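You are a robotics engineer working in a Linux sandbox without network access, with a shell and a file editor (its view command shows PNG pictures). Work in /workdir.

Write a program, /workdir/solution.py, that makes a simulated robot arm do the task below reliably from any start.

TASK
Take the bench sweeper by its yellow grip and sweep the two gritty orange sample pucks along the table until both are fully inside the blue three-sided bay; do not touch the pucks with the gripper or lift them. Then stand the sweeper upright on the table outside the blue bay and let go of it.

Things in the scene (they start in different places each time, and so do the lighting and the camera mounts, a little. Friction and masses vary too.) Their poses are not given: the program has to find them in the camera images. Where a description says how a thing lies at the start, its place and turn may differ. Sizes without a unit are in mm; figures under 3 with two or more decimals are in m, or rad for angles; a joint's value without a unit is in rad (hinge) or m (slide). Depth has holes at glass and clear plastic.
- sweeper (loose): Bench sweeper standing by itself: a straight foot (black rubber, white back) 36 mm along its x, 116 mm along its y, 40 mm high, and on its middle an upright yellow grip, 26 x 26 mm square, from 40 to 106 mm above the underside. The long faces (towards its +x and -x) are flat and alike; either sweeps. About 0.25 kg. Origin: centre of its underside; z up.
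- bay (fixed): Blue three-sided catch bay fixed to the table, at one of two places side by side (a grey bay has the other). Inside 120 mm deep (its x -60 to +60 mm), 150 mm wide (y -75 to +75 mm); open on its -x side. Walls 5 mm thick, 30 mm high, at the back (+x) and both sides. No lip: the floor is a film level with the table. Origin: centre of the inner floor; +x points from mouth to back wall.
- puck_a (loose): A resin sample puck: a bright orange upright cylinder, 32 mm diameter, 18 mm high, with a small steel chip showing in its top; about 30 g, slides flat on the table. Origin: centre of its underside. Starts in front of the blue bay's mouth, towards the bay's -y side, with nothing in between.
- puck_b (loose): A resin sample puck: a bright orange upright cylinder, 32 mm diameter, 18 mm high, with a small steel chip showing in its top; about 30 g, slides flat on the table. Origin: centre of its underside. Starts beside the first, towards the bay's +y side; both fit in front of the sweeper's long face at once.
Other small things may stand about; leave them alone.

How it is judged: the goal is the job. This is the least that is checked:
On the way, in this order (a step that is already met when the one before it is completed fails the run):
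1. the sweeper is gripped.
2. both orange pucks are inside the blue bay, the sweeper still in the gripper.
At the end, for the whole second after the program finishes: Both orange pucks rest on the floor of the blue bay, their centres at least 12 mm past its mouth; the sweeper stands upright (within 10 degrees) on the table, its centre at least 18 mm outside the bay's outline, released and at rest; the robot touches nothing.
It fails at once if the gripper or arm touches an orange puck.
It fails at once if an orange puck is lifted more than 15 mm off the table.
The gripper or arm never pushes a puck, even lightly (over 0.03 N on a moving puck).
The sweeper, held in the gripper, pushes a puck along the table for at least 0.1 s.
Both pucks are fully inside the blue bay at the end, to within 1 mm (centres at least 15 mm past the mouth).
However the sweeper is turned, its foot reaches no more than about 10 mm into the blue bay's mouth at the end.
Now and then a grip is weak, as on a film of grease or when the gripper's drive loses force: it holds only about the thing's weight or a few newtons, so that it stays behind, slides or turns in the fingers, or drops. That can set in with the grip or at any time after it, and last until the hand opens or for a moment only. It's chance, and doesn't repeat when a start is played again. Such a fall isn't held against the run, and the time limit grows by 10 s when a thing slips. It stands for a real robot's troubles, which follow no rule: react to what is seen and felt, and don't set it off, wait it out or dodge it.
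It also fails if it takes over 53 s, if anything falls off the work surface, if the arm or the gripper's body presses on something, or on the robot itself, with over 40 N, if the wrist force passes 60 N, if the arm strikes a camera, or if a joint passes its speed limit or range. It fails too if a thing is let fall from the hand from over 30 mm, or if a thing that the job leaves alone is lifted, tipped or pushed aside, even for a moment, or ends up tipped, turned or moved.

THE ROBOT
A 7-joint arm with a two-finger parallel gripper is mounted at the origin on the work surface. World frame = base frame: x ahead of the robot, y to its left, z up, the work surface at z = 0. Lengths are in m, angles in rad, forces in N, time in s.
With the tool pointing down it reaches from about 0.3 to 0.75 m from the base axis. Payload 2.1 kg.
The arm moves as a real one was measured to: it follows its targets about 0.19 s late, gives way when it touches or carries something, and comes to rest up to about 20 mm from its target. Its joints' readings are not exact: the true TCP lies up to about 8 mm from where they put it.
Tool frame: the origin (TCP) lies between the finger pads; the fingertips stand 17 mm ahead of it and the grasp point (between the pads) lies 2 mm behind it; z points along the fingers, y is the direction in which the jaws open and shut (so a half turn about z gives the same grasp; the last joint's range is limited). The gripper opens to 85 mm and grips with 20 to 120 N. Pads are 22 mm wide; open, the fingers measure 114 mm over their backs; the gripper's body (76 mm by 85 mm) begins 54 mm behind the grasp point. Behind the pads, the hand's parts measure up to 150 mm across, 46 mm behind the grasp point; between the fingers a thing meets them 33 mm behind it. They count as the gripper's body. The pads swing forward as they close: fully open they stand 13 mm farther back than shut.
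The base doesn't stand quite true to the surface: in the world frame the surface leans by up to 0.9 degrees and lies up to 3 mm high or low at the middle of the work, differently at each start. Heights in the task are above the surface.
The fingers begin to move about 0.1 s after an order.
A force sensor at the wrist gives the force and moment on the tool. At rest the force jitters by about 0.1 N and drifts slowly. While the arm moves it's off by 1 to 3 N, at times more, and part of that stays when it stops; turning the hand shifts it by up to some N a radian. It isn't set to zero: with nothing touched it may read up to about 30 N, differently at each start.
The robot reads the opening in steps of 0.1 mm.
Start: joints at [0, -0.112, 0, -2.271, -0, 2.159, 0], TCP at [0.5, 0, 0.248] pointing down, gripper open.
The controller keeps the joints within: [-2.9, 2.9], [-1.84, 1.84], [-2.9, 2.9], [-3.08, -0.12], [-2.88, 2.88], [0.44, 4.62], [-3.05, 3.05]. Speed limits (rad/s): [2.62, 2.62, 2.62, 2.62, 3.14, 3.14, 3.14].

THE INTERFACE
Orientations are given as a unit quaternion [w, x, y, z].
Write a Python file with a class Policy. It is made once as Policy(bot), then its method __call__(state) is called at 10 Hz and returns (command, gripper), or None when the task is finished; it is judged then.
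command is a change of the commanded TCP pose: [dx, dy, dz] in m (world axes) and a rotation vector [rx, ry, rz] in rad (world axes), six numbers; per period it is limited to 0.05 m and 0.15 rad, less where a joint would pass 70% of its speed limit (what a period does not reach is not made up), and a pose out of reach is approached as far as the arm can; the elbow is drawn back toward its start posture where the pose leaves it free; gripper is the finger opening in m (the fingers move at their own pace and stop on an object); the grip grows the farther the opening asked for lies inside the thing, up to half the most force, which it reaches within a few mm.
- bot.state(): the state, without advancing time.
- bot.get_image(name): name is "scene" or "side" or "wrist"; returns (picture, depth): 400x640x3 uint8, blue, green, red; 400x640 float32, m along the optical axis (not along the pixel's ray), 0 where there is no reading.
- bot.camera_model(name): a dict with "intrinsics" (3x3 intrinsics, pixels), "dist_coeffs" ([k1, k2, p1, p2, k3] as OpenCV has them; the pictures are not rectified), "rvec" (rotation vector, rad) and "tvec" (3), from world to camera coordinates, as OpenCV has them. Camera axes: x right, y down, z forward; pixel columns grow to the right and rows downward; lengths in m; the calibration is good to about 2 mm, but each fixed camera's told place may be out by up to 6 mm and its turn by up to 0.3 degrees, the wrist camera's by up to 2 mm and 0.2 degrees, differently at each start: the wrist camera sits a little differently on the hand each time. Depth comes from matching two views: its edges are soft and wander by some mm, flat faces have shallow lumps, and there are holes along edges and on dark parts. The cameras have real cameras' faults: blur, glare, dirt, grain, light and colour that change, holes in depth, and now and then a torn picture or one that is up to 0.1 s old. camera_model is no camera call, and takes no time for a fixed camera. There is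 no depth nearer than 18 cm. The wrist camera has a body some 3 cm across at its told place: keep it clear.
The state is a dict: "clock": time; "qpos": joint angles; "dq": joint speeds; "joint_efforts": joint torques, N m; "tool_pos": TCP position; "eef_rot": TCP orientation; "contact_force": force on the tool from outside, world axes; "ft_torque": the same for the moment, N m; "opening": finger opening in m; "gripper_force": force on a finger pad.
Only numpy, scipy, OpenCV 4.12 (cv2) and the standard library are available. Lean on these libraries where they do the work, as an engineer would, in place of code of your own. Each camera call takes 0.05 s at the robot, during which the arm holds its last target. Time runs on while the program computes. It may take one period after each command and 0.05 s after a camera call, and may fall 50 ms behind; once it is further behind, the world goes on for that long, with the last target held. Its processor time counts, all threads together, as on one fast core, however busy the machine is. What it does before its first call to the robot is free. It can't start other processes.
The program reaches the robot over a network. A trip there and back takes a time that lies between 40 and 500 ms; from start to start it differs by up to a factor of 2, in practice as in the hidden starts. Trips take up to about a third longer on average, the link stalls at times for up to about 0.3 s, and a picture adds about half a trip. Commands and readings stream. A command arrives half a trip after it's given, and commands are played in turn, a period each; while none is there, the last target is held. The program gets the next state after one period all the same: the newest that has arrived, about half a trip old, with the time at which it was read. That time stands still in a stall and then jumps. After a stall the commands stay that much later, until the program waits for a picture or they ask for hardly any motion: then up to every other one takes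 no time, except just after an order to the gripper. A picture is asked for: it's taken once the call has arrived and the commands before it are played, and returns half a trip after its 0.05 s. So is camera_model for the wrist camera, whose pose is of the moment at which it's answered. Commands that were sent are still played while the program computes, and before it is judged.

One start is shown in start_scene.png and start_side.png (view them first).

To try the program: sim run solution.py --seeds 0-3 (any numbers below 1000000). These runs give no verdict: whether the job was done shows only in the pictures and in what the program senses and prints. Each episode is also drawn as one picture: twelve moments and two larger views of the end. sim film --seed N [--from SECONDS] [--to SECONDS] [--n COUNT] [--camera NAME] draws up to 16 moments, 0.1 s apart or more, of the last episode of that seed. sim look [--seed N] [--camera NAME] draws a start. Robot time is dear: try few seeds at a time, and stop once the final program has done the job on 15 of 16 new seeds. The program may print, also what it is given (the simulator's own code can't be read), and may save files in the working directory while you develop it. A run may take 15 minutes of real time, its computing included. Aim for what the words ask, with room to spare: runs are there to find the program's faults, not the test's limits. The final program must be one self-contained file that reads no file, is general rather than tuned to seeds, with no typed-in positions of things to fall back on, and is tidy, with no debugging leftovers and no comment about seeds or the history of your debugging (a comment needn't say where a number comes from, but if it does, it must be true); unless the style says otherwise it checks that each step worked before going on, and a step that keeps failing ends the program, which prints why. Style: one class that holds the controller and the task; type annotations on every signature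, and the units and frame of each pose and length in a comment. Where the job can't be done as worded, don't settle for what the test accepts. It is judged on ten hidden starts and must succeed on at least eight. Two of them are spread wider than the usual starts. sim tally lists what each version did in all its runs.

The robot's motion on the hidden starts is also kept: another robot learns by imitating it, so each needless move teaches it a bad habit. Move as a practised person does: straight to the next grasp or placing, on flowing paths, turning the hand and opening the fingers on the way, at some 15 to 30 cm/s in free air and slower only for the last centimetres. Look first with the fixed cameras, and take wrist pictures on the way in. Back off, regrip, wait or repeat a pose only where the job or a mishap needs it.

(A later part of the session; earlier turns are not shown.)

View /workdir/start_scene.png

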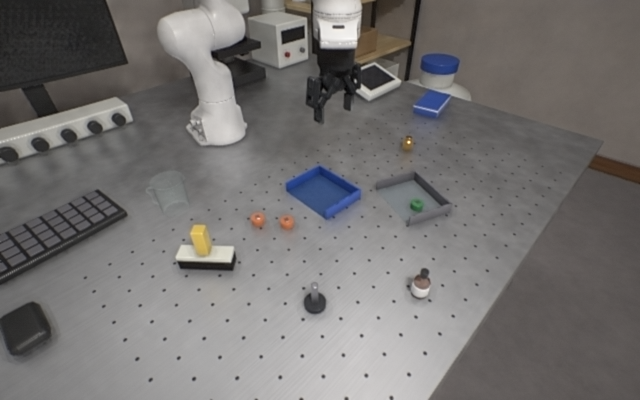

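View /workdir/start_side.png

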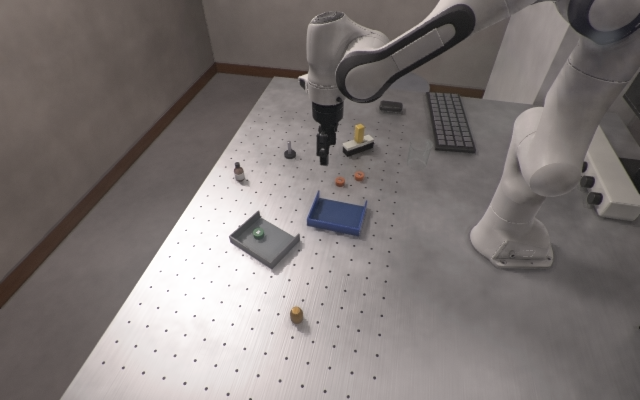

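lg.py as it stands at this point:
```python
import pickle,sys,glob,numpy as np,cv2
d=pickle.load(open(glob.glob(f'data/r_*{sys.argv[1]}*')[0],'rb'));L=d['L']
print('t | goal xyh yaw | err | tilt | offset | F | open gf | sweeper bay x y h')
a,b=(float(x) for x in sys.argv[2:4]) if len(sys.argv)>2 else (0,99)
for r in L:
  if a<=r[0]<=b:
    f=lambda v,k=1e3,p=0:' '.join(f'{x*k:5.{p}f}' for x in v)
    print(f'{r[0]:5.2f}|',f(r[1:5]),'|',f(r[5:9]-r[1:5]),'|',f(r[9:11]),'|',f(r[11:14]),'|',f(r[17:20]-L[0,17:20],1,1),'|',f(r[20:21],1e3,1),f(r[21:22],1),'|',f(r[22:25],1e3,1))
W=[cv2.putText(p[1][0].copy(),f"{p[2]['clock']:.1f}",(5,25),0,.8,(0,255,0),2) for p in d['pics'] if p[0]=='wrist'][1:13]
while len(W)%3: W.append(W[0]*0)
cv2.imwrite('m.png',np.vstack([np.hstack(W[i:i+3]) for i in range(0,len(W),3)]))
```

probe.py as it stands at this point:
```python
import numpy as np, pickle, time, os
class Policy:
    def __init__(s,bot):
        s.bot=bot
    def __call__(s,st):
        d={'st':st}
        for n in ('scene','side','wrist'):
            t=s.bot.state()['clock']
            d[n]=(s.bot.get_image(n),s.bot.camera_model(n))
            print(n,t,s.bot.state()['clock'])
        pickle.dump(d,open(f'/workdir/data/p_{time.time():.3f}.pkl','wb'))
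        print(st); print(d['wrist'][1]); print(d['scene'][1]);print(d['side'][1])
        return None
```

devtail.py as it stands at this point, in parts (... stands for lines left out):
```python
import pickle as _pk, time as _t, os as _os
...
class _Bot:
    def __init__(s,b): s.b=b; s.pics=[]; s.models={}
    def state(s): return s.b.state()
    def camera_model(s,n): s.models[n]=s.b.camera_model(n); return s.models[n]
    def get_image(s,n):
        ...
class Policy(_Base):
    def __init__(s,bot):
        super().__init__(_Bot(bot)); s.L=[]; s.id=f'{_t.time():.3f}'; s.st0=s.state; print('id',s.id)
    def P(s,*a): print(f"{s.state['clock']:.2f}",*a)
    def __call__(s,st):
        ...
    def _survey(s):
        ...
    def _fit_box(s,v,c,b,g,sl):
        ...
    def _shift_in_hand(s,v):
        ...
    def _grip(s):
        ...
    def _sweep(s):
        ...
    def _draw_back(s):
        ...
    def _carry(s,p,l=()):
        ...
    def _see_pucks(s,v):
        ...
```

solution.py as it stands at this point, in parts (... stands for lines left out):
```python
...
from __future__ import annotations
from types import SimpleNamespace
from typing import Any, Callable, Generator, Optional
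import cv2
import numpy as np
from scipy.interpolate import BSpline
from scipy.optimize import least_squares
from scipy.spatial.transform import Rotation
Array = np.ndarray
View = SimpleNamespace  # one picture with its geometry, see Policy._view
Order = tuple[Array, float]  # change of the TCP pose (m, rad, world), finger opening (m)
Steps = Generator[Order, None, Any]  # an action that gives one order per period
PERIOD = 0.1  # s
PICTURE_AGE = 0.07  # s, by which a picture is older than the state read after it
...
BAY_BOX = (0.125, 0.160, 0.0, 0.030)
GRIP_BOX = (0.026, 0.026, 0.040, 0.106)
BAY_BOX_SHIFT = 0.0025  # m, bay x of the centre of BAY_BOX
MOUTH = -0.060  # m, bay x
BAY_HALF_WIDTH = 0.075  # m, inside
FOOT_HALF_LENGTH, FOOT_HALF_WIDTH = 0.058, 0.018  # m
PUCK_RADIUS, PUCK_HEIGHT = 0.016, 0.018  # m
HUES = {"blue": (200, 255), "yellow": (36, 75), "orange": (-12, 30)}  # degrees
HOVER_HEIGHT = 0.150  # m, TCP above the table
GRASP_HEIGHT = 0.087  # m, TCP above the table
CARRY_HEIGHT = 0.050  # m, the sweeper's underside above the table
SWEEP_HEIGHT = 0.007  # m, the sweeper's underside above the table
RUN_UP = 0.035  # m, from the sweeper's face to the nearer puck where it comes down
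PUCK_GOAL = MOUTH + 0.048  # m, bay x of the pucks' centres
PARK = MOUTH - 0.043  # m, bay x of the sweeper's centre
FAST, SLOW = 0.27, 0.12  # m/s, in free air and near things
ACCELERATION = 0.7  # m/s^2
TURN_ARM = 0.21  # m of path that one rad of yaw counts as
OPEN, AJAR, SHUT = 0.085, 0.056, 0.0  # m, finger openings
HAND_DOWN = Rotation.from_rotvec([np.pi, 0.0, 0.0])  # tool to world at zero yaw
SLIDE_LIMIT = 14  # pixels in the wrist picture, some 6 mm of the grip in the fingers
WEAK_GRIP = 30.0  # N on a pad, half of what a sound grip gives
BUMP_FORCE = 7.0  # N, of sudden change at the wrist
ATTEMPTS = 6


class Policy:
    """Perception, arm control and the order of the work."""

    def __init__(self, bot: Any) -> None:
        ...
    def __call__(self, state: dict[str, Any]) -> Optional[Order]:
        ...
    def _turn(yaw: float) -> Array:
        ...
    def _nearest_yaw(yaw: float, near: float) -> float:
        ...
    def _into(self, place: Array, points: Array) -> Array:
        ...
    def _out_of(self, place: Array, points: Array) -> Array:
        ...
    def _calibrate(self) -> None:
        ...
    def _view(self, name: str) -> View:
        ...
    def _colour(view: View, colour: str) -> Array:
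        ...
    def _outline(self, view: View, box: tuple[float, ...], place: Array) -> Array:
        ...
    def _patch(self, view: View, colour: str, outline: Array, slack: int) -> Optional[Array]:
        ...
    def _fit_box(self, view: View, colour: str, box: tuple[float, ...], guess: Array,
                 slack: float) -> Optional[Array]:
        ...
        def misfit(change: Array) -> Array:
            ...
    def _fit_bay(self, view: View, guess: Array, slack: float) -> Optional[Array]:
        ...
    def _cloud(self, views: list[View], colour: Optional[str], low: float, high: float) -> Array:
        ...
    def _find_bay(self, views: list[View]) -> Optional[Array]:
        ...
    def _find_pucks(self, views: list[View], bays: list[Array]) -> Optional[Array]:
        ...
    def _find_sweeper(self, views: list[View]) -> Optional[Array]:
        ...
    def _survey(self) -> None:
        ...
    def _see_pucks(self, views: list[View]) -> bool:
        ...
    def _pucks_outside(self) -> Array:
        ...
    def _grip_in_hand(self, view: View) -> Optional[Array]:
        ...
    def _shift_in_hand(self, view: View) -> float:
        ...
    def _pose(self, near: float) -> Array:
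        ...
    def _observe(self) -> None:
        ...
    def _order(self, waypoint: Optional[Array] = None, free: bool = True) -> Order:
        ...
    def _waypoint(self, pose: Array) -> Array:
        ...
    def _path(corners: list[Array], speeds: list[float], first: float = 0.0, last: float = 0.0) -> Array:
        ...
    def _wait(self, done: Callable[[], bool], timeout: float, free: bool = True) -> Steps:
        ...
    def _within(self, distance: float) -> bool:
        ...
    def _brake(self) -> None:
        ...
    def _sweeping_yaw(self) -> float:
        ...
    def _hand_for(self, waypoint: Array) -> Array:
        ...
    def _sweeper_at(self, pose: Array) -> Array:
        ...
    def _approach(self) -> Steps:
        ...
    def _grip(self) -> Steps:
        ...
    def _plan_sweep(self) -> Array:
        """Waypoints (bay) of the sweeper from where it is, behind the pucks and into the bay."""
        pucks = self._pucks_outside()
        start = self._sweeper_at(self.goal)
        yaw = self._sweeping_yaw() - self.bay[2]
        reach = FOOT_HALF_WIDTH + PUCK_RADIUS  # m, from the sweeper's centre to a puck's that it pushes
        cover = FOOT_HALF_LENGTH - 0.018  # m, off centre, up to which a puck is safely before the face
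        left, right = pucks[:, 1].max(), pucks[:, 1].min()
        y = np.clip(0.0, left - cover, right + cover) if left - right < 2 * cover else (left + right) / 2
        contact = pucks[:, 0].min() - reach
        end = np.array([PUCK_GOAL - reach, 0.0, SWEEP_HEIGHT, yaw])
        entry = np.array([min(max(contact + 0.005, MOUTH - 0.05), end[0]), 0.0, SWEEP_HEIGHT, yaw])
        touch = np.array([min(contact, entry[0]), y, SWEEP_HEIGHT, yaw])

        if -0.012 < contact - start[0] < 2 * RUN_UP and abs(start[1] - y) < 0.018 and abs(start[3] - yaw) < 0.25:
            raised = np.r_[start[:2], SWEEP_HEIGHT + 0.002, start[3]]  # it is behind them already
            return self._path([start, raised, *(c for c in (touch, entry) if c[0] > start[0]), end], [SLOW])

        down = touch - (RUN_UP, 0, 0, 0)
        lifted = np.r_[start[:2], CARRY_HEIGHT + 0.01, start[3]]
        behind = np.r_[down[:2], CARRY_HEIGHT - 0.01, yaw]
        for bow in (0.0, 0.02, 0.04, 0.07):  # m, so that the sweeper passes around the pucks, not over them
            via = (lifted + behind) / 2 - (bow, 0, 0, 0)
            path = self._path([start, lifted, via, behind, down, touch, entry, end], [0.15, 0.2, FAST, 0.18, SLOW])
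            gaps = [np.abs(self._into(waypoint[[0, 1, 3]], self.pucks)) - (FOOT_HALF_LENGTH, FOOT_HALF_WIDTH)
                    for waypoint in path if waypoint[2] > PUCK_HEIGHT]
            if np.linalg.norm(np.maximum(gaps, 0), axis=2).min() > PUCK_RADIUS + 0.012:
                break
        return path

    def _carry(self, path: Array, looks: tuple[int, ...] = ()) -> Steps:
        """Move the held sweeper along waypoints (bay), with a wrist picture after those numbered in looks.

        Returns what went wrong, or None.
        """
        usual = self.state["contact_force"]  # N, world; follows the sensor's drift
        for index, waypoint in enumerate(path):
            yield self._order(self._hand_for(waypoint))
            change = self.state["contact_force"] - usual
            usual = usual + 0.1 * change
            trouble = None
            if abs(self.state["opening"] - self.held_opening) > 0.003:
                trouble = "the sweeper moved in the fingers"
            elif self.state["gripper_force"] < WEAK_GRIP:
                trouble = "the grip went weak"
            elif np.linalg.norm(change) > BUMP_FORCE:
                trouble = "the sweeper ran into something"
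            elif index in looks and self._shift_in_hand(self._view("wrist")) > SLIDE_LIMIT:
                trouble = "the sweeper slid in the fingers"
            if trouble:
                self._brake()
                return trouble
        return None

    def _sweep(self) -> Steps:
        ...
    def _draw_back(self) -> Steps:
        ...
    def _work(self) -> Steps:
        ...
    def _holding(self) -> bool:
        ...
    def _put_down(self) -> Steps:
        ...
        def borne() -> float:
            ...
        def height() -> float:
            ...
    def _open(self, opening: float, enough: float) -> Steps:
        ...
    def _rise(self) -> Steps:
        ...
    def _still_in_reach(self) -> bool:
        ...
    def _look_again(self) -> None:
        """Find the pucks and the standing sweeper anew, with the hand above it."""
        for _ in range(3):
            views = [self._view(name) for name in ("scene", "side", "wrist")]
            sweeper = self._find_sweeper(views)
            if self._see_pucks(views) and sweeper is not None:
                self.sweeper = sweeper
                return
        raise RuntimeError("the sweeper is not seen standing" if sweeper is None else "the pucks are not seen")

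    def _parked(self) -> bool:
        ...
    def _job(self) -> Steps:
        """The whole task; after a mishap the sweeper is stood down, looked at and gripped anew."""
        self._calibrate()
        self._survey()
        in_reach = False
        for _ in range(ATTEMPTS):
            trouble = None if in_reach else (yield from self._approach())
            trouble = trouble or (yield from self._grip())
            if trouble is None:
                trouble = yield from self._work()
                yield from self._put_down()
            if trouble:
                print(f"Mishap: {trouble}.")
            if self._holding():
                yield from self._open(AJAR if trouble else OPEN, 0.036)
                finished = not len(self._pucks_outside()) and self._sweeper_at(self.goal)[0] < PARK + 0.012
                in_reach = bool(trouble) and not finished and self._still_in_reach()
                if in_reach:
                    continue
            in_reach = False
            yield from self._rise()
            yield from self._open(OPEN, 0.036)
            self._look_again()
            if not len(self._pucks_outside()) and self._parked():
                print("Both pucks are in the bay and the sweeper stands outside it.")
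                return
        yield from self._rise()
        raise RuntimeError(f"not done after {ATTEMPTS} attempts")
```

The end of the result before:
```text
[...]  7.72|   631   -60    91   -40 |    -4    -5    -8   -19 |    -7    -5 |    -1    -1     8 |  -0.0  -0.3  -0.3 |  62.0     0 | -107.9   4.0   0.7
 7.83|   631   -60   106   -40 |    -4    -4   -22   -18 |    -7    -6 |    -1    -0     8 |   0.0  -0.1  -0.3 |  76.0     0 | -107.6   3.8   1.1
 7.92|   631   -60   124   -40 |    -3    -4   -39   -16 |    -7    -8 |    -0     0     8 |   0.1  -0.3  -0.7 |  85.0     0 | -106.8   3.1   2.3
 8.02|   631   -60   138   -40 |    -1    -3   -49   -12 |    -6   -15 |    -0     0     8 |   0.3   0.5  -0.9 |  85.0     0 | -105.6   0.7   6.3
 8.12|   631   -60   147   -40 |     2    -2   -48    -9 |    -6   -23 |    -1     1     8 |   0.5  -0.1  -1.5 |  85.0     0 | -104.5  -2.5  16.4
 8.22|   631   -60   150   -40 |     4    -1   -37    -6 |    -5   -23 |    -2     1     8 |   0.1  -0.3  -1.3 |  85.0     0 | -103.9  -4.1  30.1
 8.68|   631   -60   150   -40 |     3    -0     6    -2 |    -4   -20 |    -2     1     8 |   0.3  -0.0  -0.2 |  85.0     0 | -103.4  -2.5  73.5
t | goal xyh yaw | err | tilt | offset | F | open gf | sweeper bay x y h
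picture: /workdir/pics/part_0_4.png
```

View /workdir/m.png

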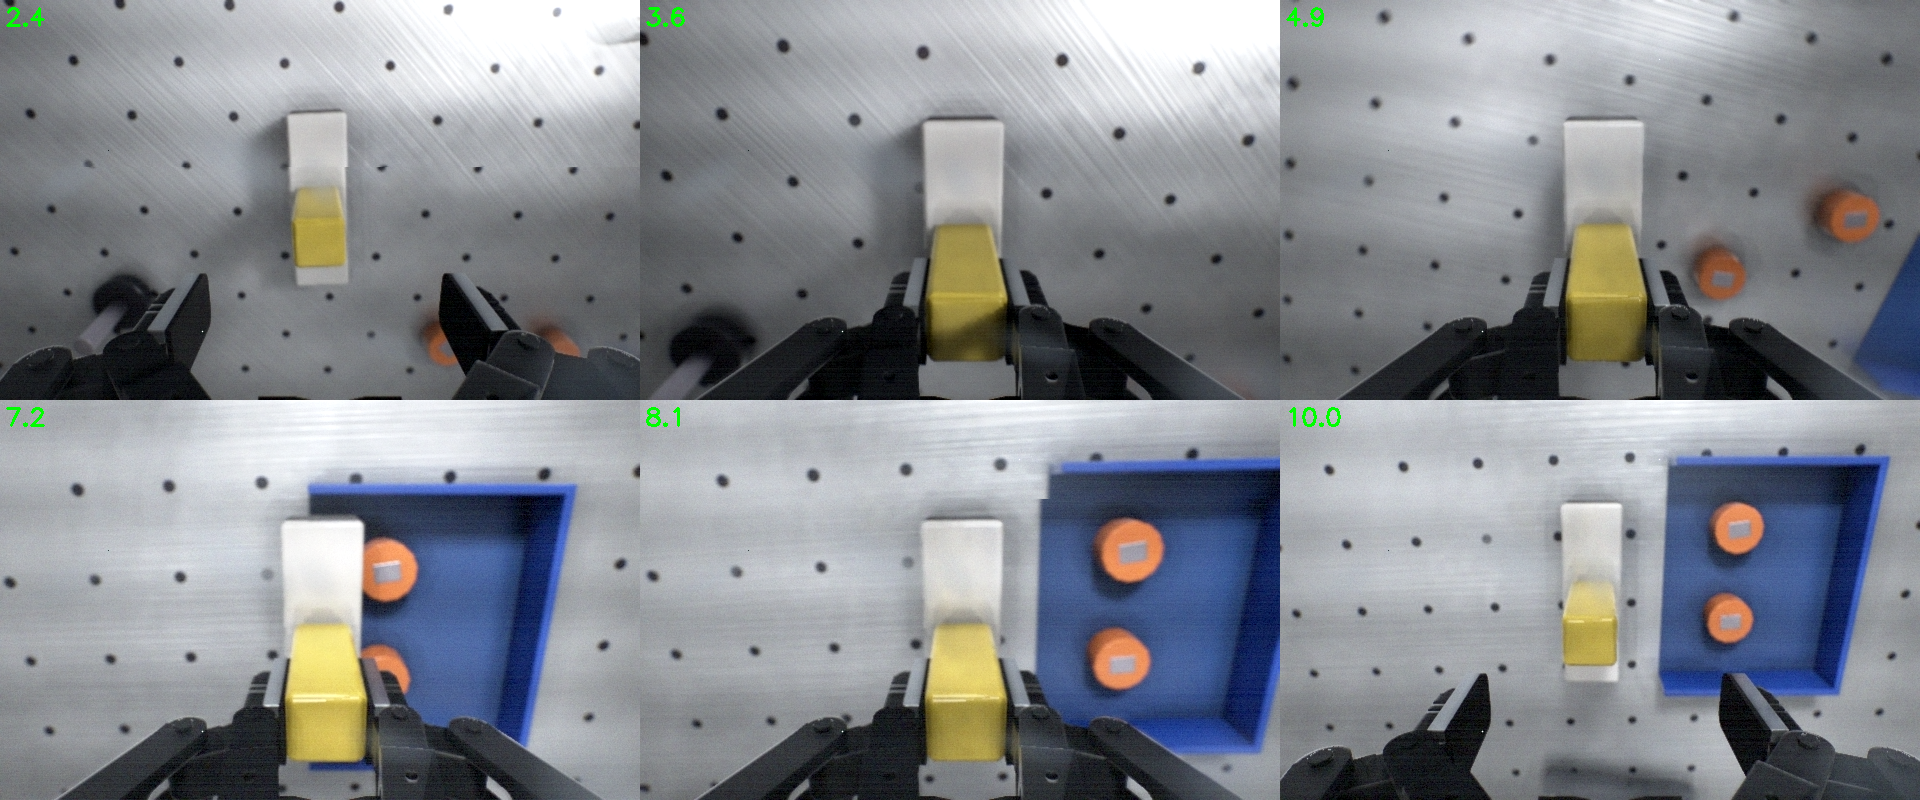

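```bash
cd /workdir; python3 - <<'E'
s=open('solution.py').read()
def rep(a,b):
    global s
    assert s.count(a)==1,a
    s=s.replace(a,b)
rep("""abs(start[1] - y) < 0.018 and abs(start[3] - yaw) < 0.25:
            raised = np.r_[start[:2], SWEEP_HEIGHT + 0.002, start[3]]  # it is behind them already
            return self._path([start, raised, *(c for c in (touch, entry) if c[0] > start[0]), end], [SLOW])
""","""abs(start[1] - y) < 0.03 and abs(start[3] - yaw) < 0.25:
            corners = [start, np.r_[start[:2], SWEEP_HEIGHT + 0.002, start[3]]]  # it is behind them already
            if abs(start[1] - y) > 0.008:  # but needs room to line up
                back = start[0] - 0.025
                corners += [np.r_[back, corners[1][1:]], np.r_[back, touch[1:]]]
            return self._path(corners + [c for c in (touch, entry) if c[0] > corners[-1][0]] + [end], [SLOW])
""")
rep('''            sweeper = self._find_sweeper(views)
            if self._see_pucks(views) and''','''            if np.linalg.norm(self.state["tool_pos"][:2] - self.bay[:2]) < 0.12:  # the wrist camera has all of it
                bay = self._fit_bay(views[2], self.bay, 0.025)
                if bay is not None and abs(bay[2] - self.bay[2]) < 0.06:
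                    self.bay = bay
            sweeper = self._find_sweeper(views)
            if self._see_pucks(views) and''')
rep('''"""Find the pucks and the standing sweeper anew, with the hand above it."""''','''"""Find the bay, the pucks and the standing sweeper anew, with the hand above the sweeper."""''')
rep('''                trouble = "the sweeper ran into something"''','''                trouble = BUMP''')
rep("ATTEMPTS = 6","BUMP = \"the sweeper ran into something\"\nATTEMPTS = 6")
rep("in_reach = bool(trouble) and not finished and","in_reach = trouble not in (None, BUMP) and not finished and")
open('solution.py','w').write(s)
t=open('devtail.py').read().replace("f'{_t.time():.3f}'","f'{_t.time():.0f}_{abs(s.state[\"contact_force\"][0])*1000:.0f}'")
open('devtail.py','w').write(t)
E
cat > inj.py <<'E'

_Dev=Policy
class Policy(_Dev):
    n=None
    def _survey(s):
        super()._survey()
        if MODE=='bay': s.bay=np.r_[s._out_of(s.bay,np.array([0,.022])),s.bay[2]]
    def __call__(s,st):
        held=s.fingers==SHUT and s.held_opening>0
        w=s._sweeper_at(s._pose(s.goal[5])) if held else None
        if s.n is None and held:
            if {'drop':w[2]>.05,'slide':w[2]>.045,'weak':w[0]>s.x0-.02 and w[2]<.012 and abs(w[1])<.02,'weakbay':w[0]>-.07 and abs(w[1])<.02,'weakcarry':w[2]>.052,'bay':False}[MODE]:
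                s.n=0; s.P('INJECT',MODE,w*1e3)
        act=s.n is not None
        if act:
            s.n+=1; st=dict(st)
            if MODE.startswith('weak') and s.n<3: st['gripper_force']=18.
            if MODE in('drop','slide') and s.n<7 and st['opening']>.02: st['gripper_force']=60.; st['opening']=s.held_opening
        r=super().__call__(st)
        if r and act and s.fingers==SHUT:
            if MODE=='drop' and 2<s.n<6: r=(r[0],.030)
            if MODE=='slide' and s.n==1: r=(r[0],.0262)
        return r
E
i=10; for m in drop slide weak weakbay weakcarry bay; do (cat solution.py devtail.py; echo "MODE='$m'"; cat inj.py) > dev_$m.py; echo == $m; sim run dev_$m.py --seeds $i | grep -v "fit yellow"; i=$((i+1)); done
```

View /workdir/pics/part_0_4.png

```text
== drop
seed 10: ran (15.33 s, 0.05 s of it while the program computed)
  peaks (forces smoothed over 0.04 s; joint_speed as a share of its limit): {'wrist_N': 3.49, 'joint_speed': 0.28}
  printed:
    id 1799213936_2395
    0.36 bay [525.8 165.   85.9] pucks [-124.  -22. -140.   30.] sw [ 558.2 -317.1   30. ]
    3.77 picked None [ -5.9   0.  -87.1] 0.025326 60.3
    4.67 INJECT drop [ -423.2   -54.5    51.5 -1140.8]
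    5.37 swept the sweeper moved in the fingers [-124.  -22. -140.   30.]
    Mishap: the sweeper moved in the fingers.
    6.70 pucks True [-124.  -20. -140.   30.]
    8.53 picked None [ -2.6   0.  -88. ] 0.025594000000000002 58.0
    9.45 shift 1.4 dtable -2.1
    11.26 shift 2.1 dtable 0.8
    11.26 swept None [-124.  -20. -140.   30.]
    12.08 pucks True [-20.  22. -22. -26.]
    12.08 back None
    14.02 fit blue [526.  167.5  85.9] [ 0.1 -0.2  0.2] dtable 0.3
    14.02 pucks True [-18. -26. -18.  24.]
    Both pucks are in the bay and the sweeper stands outside it.
    14.02 end pucks [-18. -26. -18.  24.] sweeper(bay) [-104.8   -8.1] 88 trip 0.04
    in mouth y -5.2 -0.6 stroke h 0.6 9.700000000000001
seed 10 drawn, picture: /workdir/pics/film_23_10.png
1 run
== slide
seed 11: ran (14.17 s, 0.11 s of it while the program computed)
  peaks (forces smoothed over 0.04 s; joint_speed as a share of its limit): {'wrist_N': 22.39, 'joint_speed': 0.29}
  printed:
    id 1799213961_5576
    0.42 bay [436.1  30.   84.1] pucks [-180.   20. -152.  -28.] sw [ 574.9 -238.2  117. ]
    3.55 picked None [ -3.8   0.  -82.5] 0.025326 62.4
    4.35 INJECT slide [ -252.9  -148.1    47.3 -2284.6]
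    5.09 shift 19.0 dtable -0.8
    5.09 swept the sweeper slid in the fingers [-180.   20. -152.  -28.]
    Mishap: the sweeper slid in the fingers.
    6.46 pucks True [-152.  -24. -180.   24.]
    7.20 picked None [ -1.5   0.  -90.6] 0.025326 59.5
    9.93 shift 1.0 dtable -0.6
    9.93 swept None [-152.  -24. -180.   24.]
    10.80 pucks True [-14.  30. -14. -20.]
    10.80 back None
    12.80 fit blue [436.3  32.5  84.1] [-3.5 -0.7  0.3] dtable -0.9
    12.80 pucks True [-14.  26. -14. -22.]
    Both pucks are in the bay and the sweeper stands outside it.
    12.80 end pucks [-14.  26. -14. -22.] sweeper(bay) [-105.6    1.9] 90 trip 0.04
    in mouth y 0.9 3.0 stroke h 4.8999999999999995 8.5
seed 11 drawn, picture: /workdir/pics/film_24_11.png
1 run
== weak
seed 12: ran (14.81 s, 0.07 s of it while the program computed)
  peaks (forces smoothed over 0.04 s; joint_speed as a share of its limit): {'wrist_N': 11.26, 'joint_speed': 0.32}
  printed:
    id 1799213984_2916
    0.36 bay [680.4  91.6  85.4] pucks [-130.  -34. -178.   22.] sw [ 674.3 -198.5   18. ]
    3.15 picked None [ -3.7   0.  -82.4] 0.02546 60.1
    4.06 shift 33.2 dtable -1.3
    4.06 swept the sweeper slid in the fingers [-130.  -34. -178.   22.]
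    Mishap: the sweeper slid in the fingers.
    5.39 pucks True [-134.  -32. -178.   18.]
    6.20 picked None [ -1.    0.  -85.7] 0.025326 62.4
    7.11 INJECT weak [ -198.      0.1     4.5 -1537.9]
    7.21 swept the grip went weak [-134.  -32. -178.   18.]
    Mishap: the grip went weak.
    8.34 pucks True [-132.   16. -136.  -32.]
    9.06 picked None [ -0.4   0.  -89.3] 0.025192 61.2
    10.68 shift 1.0 dtable 0.8
    10.68 swept None [-132.   16. -136.  -32.]
    11.49 pucks True [-14. -38. -12.  16.]
    11.49 back None
    13.49 fit blue [680.6  94.1  85.4] [8.9 3.3 0.9] dtable 0.0
    13.49 pucks True [-20. -34. -18.  22.]
    Both pucks are in the bay and the sweeper stands outside it.
    13.49 end pucks [-20. -34. -18.  22.] sweeper(bay) [-109.4   12.2] 88 trip 0.04
    in mouth y 0.3 4.0 stroke h -0.2 12.6
seed 12 drawn, picture: /workdir/pics/film_25_12.png
1 run
== weakbay
seed 13: ran (13.38 s, 0.05 s of it while the program computed)
  peaks (forces smoothed over 0.04 s; joint_speed as a share of its limit): {'wrist_N': 4.96, 'joint_speed': 0.23}
  printed:
    id 1799214012_1791
    0.38 bay [692.7 188.9  86.8] pucks [-168.   30. -124.  -26.] sw [ 463.1 -225.4  102. ]
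    3.35 picked None [ -1.2   0.  -80.3] 0.025326 59.7
    5.47 shift 2.0 dtable -0.4
    7.73 shift 2.1 dtable 1.6
    7.73 swept None [-168.   30. -124.  -26.]
    7.73 INJECT weakbay [  -51.3    -2.8     6.  -1564.4]
    7.83 back the grip went weak
    Mishap: the grip went weak.
    8.77 pucks True [-16.  20. -18. -32.]
    9.48 picked None [ -4.6   0.  -86.8] 0.025326 63.4
    10.32 pucks True [-18. -34. -16.  22.]
    10.32 back None
    12.07 fit blue [692.9 191.4  86.8] [ 3.1 -3.   0.4] dtable 0.7
    12.07 pucks True [-16. -32. -14.  24.]
    Both pucks are in the bay and the sweeper stands outside it.
    12.07 end pucks [-16. -32. -14.  24.] sweeper(bay) [-98.6  -5.6] 87 trip 0.04
    in mouth y -7.3 -2.8 stroke h 1.7 10.3
seed 13 drawn, picture: /workdir/pics/film_26_13.png
1 run
== weakcarry
seed 14: ran (11.72 s, 0.06 s of it while the program computed)
  peaks (forces smoothed over 0.04 s; joint_speed as a share of its limit): {'wrist_N': 11.95, 'joint_speed': 0.37}
  printed:
    id 1799214032_4606
    0.42 bay [579.8  24.1  95.6] pucks [-144.   24. -160.  -24.] sw [ 605.8 -338.1   66. ]
    3.95 picked None [ -2.2   0.  -82.4] 0.025326 61.7
    5.49 shift 2.0 dtable -1.0
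    7.53 shift 2.0 dtable 0.2
    7.53 swept None [-144.   24. -160.  -24.]
    8.39 pucks True [-18.  26. -16. -22.]
    8.39 back None
    10.39 fit blue [579.6  26.6  95.6] [-1.7 -1.9  0.1] dtable -0.6
    10.39 pucks True [-12.  26. -12. -22.]
    Both pucks are in the bay and the sweeper stands outside it.
    10.39 end pucks [-12.  26. -12. -22.] sweeper(bay) [-102.6    8. ] 90 trip 0.04
    in mouth y 0.5 3.8 stroke h 3.8 10.5
seed 14 drawn, picture: /workdir/pics/film_27_14.png
1 run
== bay
seed 15: stopped at 1.14 s: the program stopped with an error, or used up its computing time (1.14 s)
  peaks (forces smoothed over 0.04 s; joint_speed as a share of its limit): {'wrist_N': 0.04, 'joint_speed': 0.0}
  printed:
    Traceback (most recent call last):
      File "/workdir/dev_bay.py", line 771, in __call__
        r=super().__call__(st)
      File "/workdir/dev_bay.py", line 730, in __call__
        L=np.array(s.L); k=(L[:,20]<.03)&(L[:,21]>10); m=k&(L[:,22]>-.085); w=k&(L[:,22]>s.x0-.04)&(abs(L[:,23])<.04)
                                                                                         ^^^^
    AttributeError: 'Policy' object has no attribute 'x0'
    id 1799214050_1634
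    Giving up: cannot see the blue bay
    1.12 end pucks [0. 0. 0. 0.] sweeper(bay) [0. 0.] 0 trip 0.04
1 run
```

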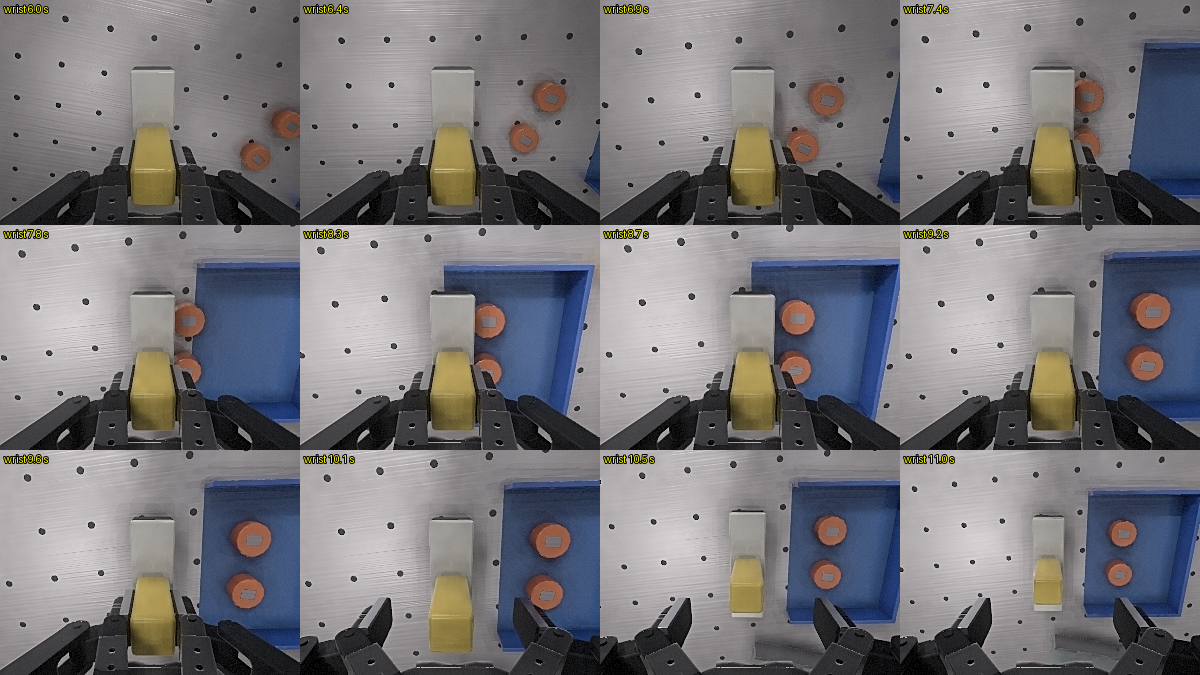

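```bash
cd /workdir; python3 lg.py 984_2916 2.8 6.5; cp m.png m2.png; sed -i "s/    n=None/    n=None/; s/s.L=\[\]; s.id/s.L=[]; s.x0=0; s.id/" devtail.py; rm data/p_*.bak 2>/dev/null; sim run probe.py --seeds 15-15 >/dev/null; python3 -c "
import glob,pickle,cv2,numpy as np
d=pickle.load(open(sorted(glob.glob('data/p_*'))[-1],'rb'))
cv2.imwrite('m.png',np.hstack([d[n][0][0] for n in ('scene','side','wrist')]))"
```

View /workdir/m2.png

View /workdir/m.png

```text
t | goal xyh yaw | err | tilt | offset | F | open gf | sweeper bay x y h
 2.84|   674  -203    87   306 |     2    -1    -3    -1 |     4    13 |     2     2    -1 |  -0.0  -0.2  -0.9 |  48.9     0 | -295.2 -19.5  83.7
 2.94|   674  -203    87   306 |     3    -1    -5    -1 |     4    11 |     2     2    -1 |  -0.2  -0.3  -0.3 |  34.0     0 | -294.8 -19.7  81.7
 3.15|   674  -203    91   306 |     4     0    -9     1 |     5     6 |     1     2     1 |  -0.9  -0.2   0.8 |  25.5    60 | -295.4 -17.5  -0.5
 3.25|   673  -203   101   305 |     4    -0   -19     2 |     5     6 |     1     2     1 |  -0.8   0.1   1.0 |  25.5    60 | -295.4 -17.5  -0.5
 3.35|   673  -202   117   296 |     4    -1   -35    11 |     6     6 |    -0     2     2 |  -0.5  -0.1  -0.8 |  25.5    60 | -295.6 -17.5  -0.4
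 3.45|   672  -198   134   262 |     5    -6   -51    44 |     6     5 |    -1     2     2 |  -0.3  -0.7  -3.6 |  25.5    60 | -295.6 -17.6   0.3
 3.55|   670  -187   136   175 |     8   -17   -49   131 |     5    -1 |    -2     1     2 |  -0.8   0.2  -4.4 |  25.5    60 | -296.0 -18.9   4.4
 3.65|   668  -175   131    77 |    14   -30   -33   228 |     2   -14 |    -3     1     2 |   0.3  -0.8  -3.6 |  25.5    60 | -296.2 -21.9  14.9
 3.75|   666  -163   126   -13 |    17   -39   -13   289 |     1   -23 |    -5     0     4 |   0.0  -1.0  -2.7 |  25.5    60 | -294.6 -22.9  29.8
 3.85|   664  -156   115   -73 |    17   -41     9   284 |     1   -29 |    -6     0     4 |   0.3  -0.8  -2.1 |  25.5    60 | -288.4 -21.1  41.3
 4.06|   669  -165   117    20 |     2    -4     5    40 |     7    -5 |    -6     0     4 |  -0.5   1.4  -1.9 |  25.5    60 | -260.4  -7.5  39.8
 4.17|   669  -165   108    20 |    -4     9     6    -4 |     9    11 |    -6     0     4 |  -0.7   1.6  -4.0 |  25.5    60 | -248.5  -0.8  31.0
 4.27|   669  -165    99    20 |    -7    12    10    -6 |    10    18 |    -6     0     4 |  -1.2   1.8  -4.5 |  25.5    60 | -245.0   2.7  26.3
 4.37|   669  -165    90    20 |    -8     9    18    15 |    10    18 |    -6     0     4 |  -0.2   0.7  -3.5 |  25.5    60 | -248.3   3.0  26.1
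 4.47|   669  -165    83    20 |    -8     4    25    22 |    10    16 |    -6     0     4 |  -0.2  -0.2  -2.2 |  25.5    60 | -253.3   3.3  25.1
 4.57|   669  -165    77    20 |    -9     1    26    24 |     9    14 |    -6     0     4 |  -0.6  -0.5  -2.4 |  25.5    60 | -256.6   3.3  20.5
 4.67|   669  -165    73    20 |    -9     0    22    25 |     8    14 |    -6     0     4 |  -0.2  -0.2  -3.0 |  25.5    60 | -257.5   3.6  12.6
 4.77|   669  -165    73    20 |    -9     0    12    25 |     8    15 |    -6     0     4 |   0.3   0.7  -3.1 |  25.5    60 | -257.3   3.9   3.4
 4.87|   669  -165    76    20 |    -9     1     3    26 |     8    15 |    -6     0     4 |  -7.1   2.6  23.1 |  25.3    63 | -256.7   3.5  -3.1
 4.97|   669  -165    76    20 |    -9     1     3    26 |     7    14 |    -6     0     4 |  -1.6   0.1   1.1 |  25.3    60 | -256.7   3.3  -3.0
 5.07|   669  -165    76    20 |    -9     1     3    27 |     8    14 |    -6     0     4 |  -0.5  -0.1  -0.1 |  32.4     0 | -256.6   3.2  -3.1
 5.39|   660  -164    79    40 |     1     1     0     7 |     9    11 |    -4     0     3 |  -0.5   0.0   0.0 |  56.0     0 | -255.9   2.5  -2.9
 5.49|   657  -164    85    47 |     4     1    -5     0 |     9    11 |    -4    -0     3 |  -0.7  -0.1   0.2 |  56.0     0 | -256.0   2.5  -2.9
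 5.59|   657  -164    87    47 |     5     1    -8     1 |     9    10 |    -4    -0     3 |  -0.1  -0.1   0.3 |  56.0     0 | -256.2   2.3  -3.0
 5.69|   657  -164    87    47 |     4    -0    -8     6 |     8     6 |    -4    -0     3 |  -0.2   0.1  -0.6 |  56.0     0 | -256.8   2.2  -3.5
 5.79|   657  -164    87    47 |     3    -1    -8     8 |     8     4 |    -5    -0     4 |  -0.3   0.2  -0.2 |  56.0     0 | -257.6   3.4  -3.0
 5.89|   657  -164    87    47 |     2    -1    -5     8 |     7     2 |    -5     0     4 |  -0.1  -0.2  -0.2 |  48.9     0 | -258.0   4.5  -0.7
 5.98|   657  -164    87    47 |     2    -1    -3     8 |     7     1 |    -5     0     4 |  -0.3   0.1   0.0 |  35.2     0 | -258.0   5.1   1.5
 6.20|   657  -163    90    44 |     0    -1    -5    14 |     6    -0 |    -5     0     4 |   0.0   0.1  -0.1 |  25.3    62 | -256.6   3.6  -0.4
 6.31|   658  -156    93    23 |    -1    -8    -8    35 |     6    -0 |    -5     0     5 |   0.1  -0.0  -0.3 |  25.3    62 | -256.5   3.6  -0.4
 6.40|   660  -146    94    -5 |    -3   -18    -9    63 |     6    -0 |    -5    -0     6 |   0.2  -0.2  -1.6 |  25.3    62 | -256.5   3.6  -0.4
```

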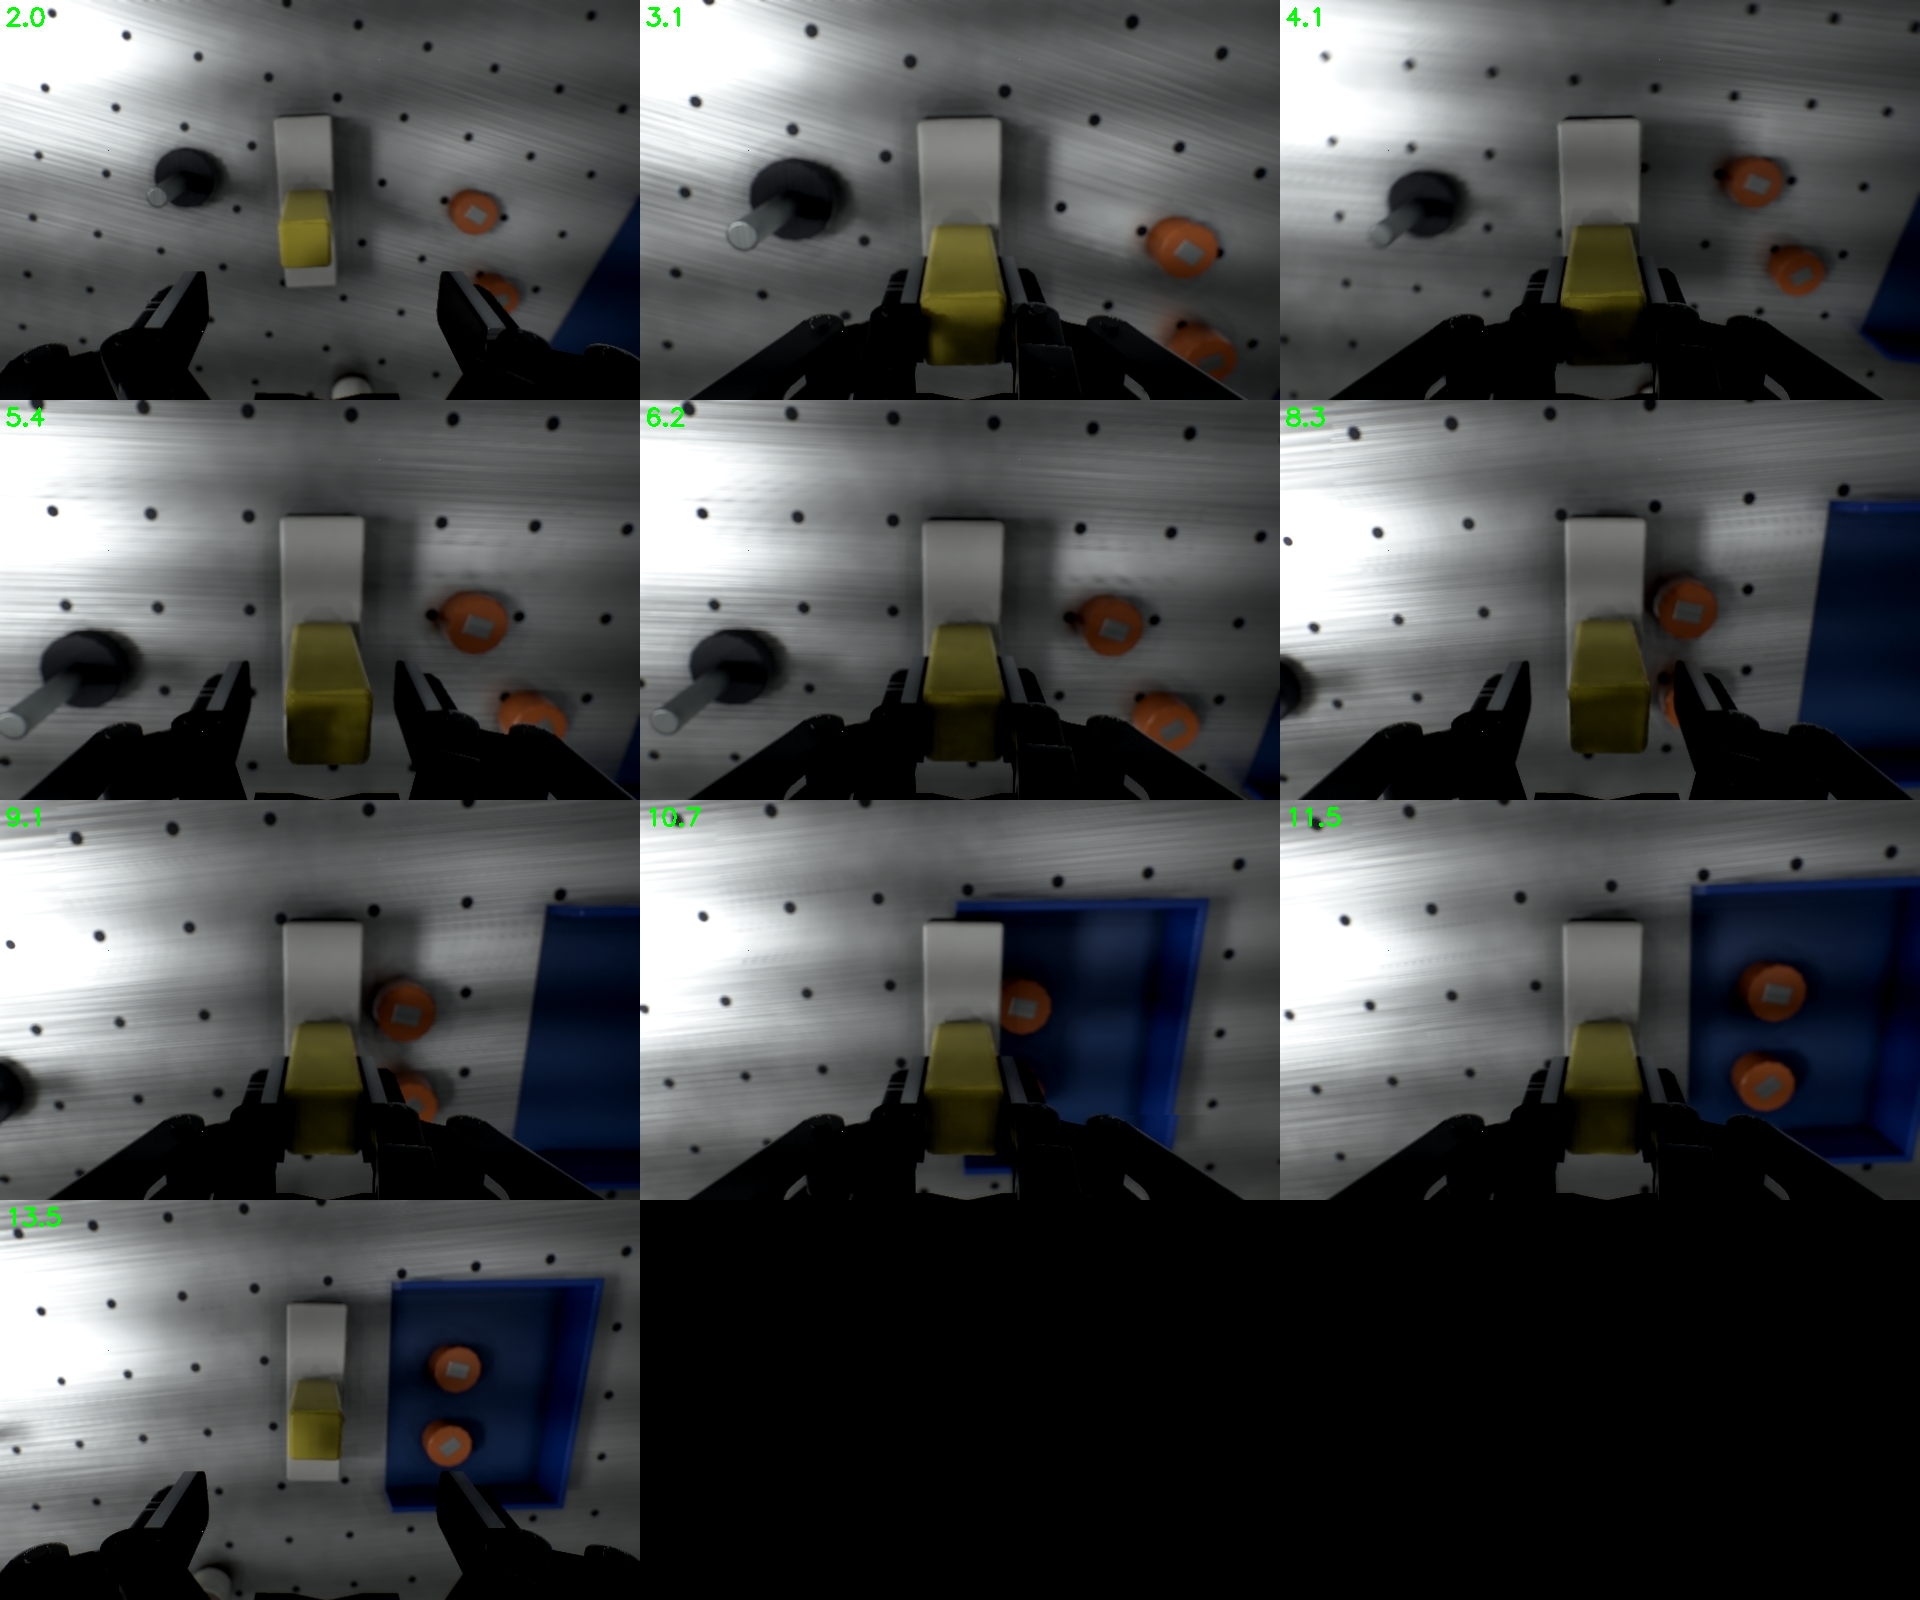

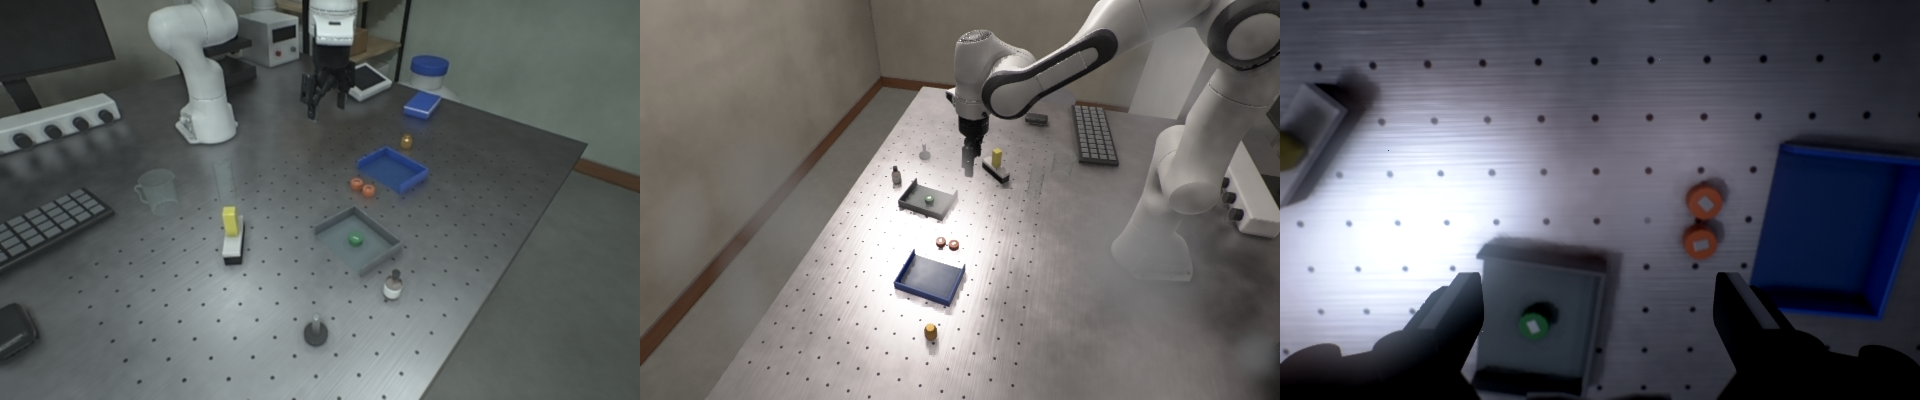

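```bash
cd /workdir; cat > off3.py <<'E'
import pickle,glob,time,numpy as np,cv2,solution as S,sys
np.set_printoptions(precision=1,suppress=True,linewidth=200)
exec(open('off2.py').read().split("U=np")[0])
f=glob.glob('data/r_*050_1634*') 
d=pickle.load(open(sorted(glob.glob('data/p_*'))[-1],'rb'))
class B2:
    def state(s): return d['st']
    def get_image(s,n): return d[n][0]
    def camera_model(s,n): return d[n][1]
p=S.Policy(B2());p._calibrate();V=[p._view(n) for n in ('scene','side','wrist')]
cv2.imwrite('m.png',np.hstack([(p._colour(v,'blue')*255).astype('u1') for v in V]))
print(p._find_bay(V),[p._find_bay([v]) for v in V])
T=[]
for f in sorted(glob.glob('data/r_*')+glob.glob('old/r_*')):
    d=pickle.load(open(f,'rb'));b=Bot(d);p=S.Policy(b);p._calibrate();ref=None;o=[]
    while b.i<len(d['pics']):
        n,(im,_),st=d['pics'][b.i];p.state=b.st=st;v=p._view(n)
        if n!='wrist':continue
        if st['opening']>.03: ref=None;continue
        y=p._colour(v,'yellow')[150:,300:345];val=cv2.blur(im.max(2),(3,3))[150:,300:345]
        c=np.where(y>.2,1,np.where((v.saturation[150:,300:345]<.1)&(val>35),-1,0))
        if ref is None: ref=c;o.append('|')
        else: o.append(round(float((c*ref<0).sum()/45),1))
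        T.append(np.hstack([im[150:,290:355],cv2.cvtColor((c*127+127).astype('u1'),8)]))
    print(f,o)
T=T[:len(T)//16*16]
cv2.imwrite('m2.png',np.vstack([np.hstack(T[i:i+16]) for i in range(0,len(T),16)]))
E
python3 off3.py
```

View /workdir/m.png

View /workdir/m2.png

```text
None [None, None, array([0.6, 0.2, 1.5])]
data/r_1799213851.479.pkl ['|', 0.3, 0.2, 0.2]
data/r_1799213851.520.pkl ['|', 0.0, 0.0, 0.0]
data/r_1799213851.550.pkl ['|', 0.8, 0.6, 0.8]
data/r_1799213870.044.pkl ['|', 0.3, 0.6, 0.8]
data/r_1799213870.615.pkl ['|', 1.6, 1.6, 1.9]
data/r_1799213936_2395.pkl ['|', '|', 0.0, 0.1, 0.1]
data/r_1799213961_5576.pkl ['|', 23.0, '|', 0.4, 0.0]
data/r_1799213984_2916.pkl ['|', 0.0, '|', '|', 0.0, 0.1]
data/r_1799214012_1791.pkl ['|', 0.7, 0.6, '|', 0.4]
data/r_1799214032_4606.pkl ['|', 1.1, 0.6, 0.6]
old/r_1799213672.329.pkl ['|', 0.0, 0.0, 0.0]
old/r_1799213672.334.pkl ['|', 0.0, 0.0, 0.0]
old/r_1799213672.433.pkl ['|', '|', 0.0, 1.6, 0.7]
```

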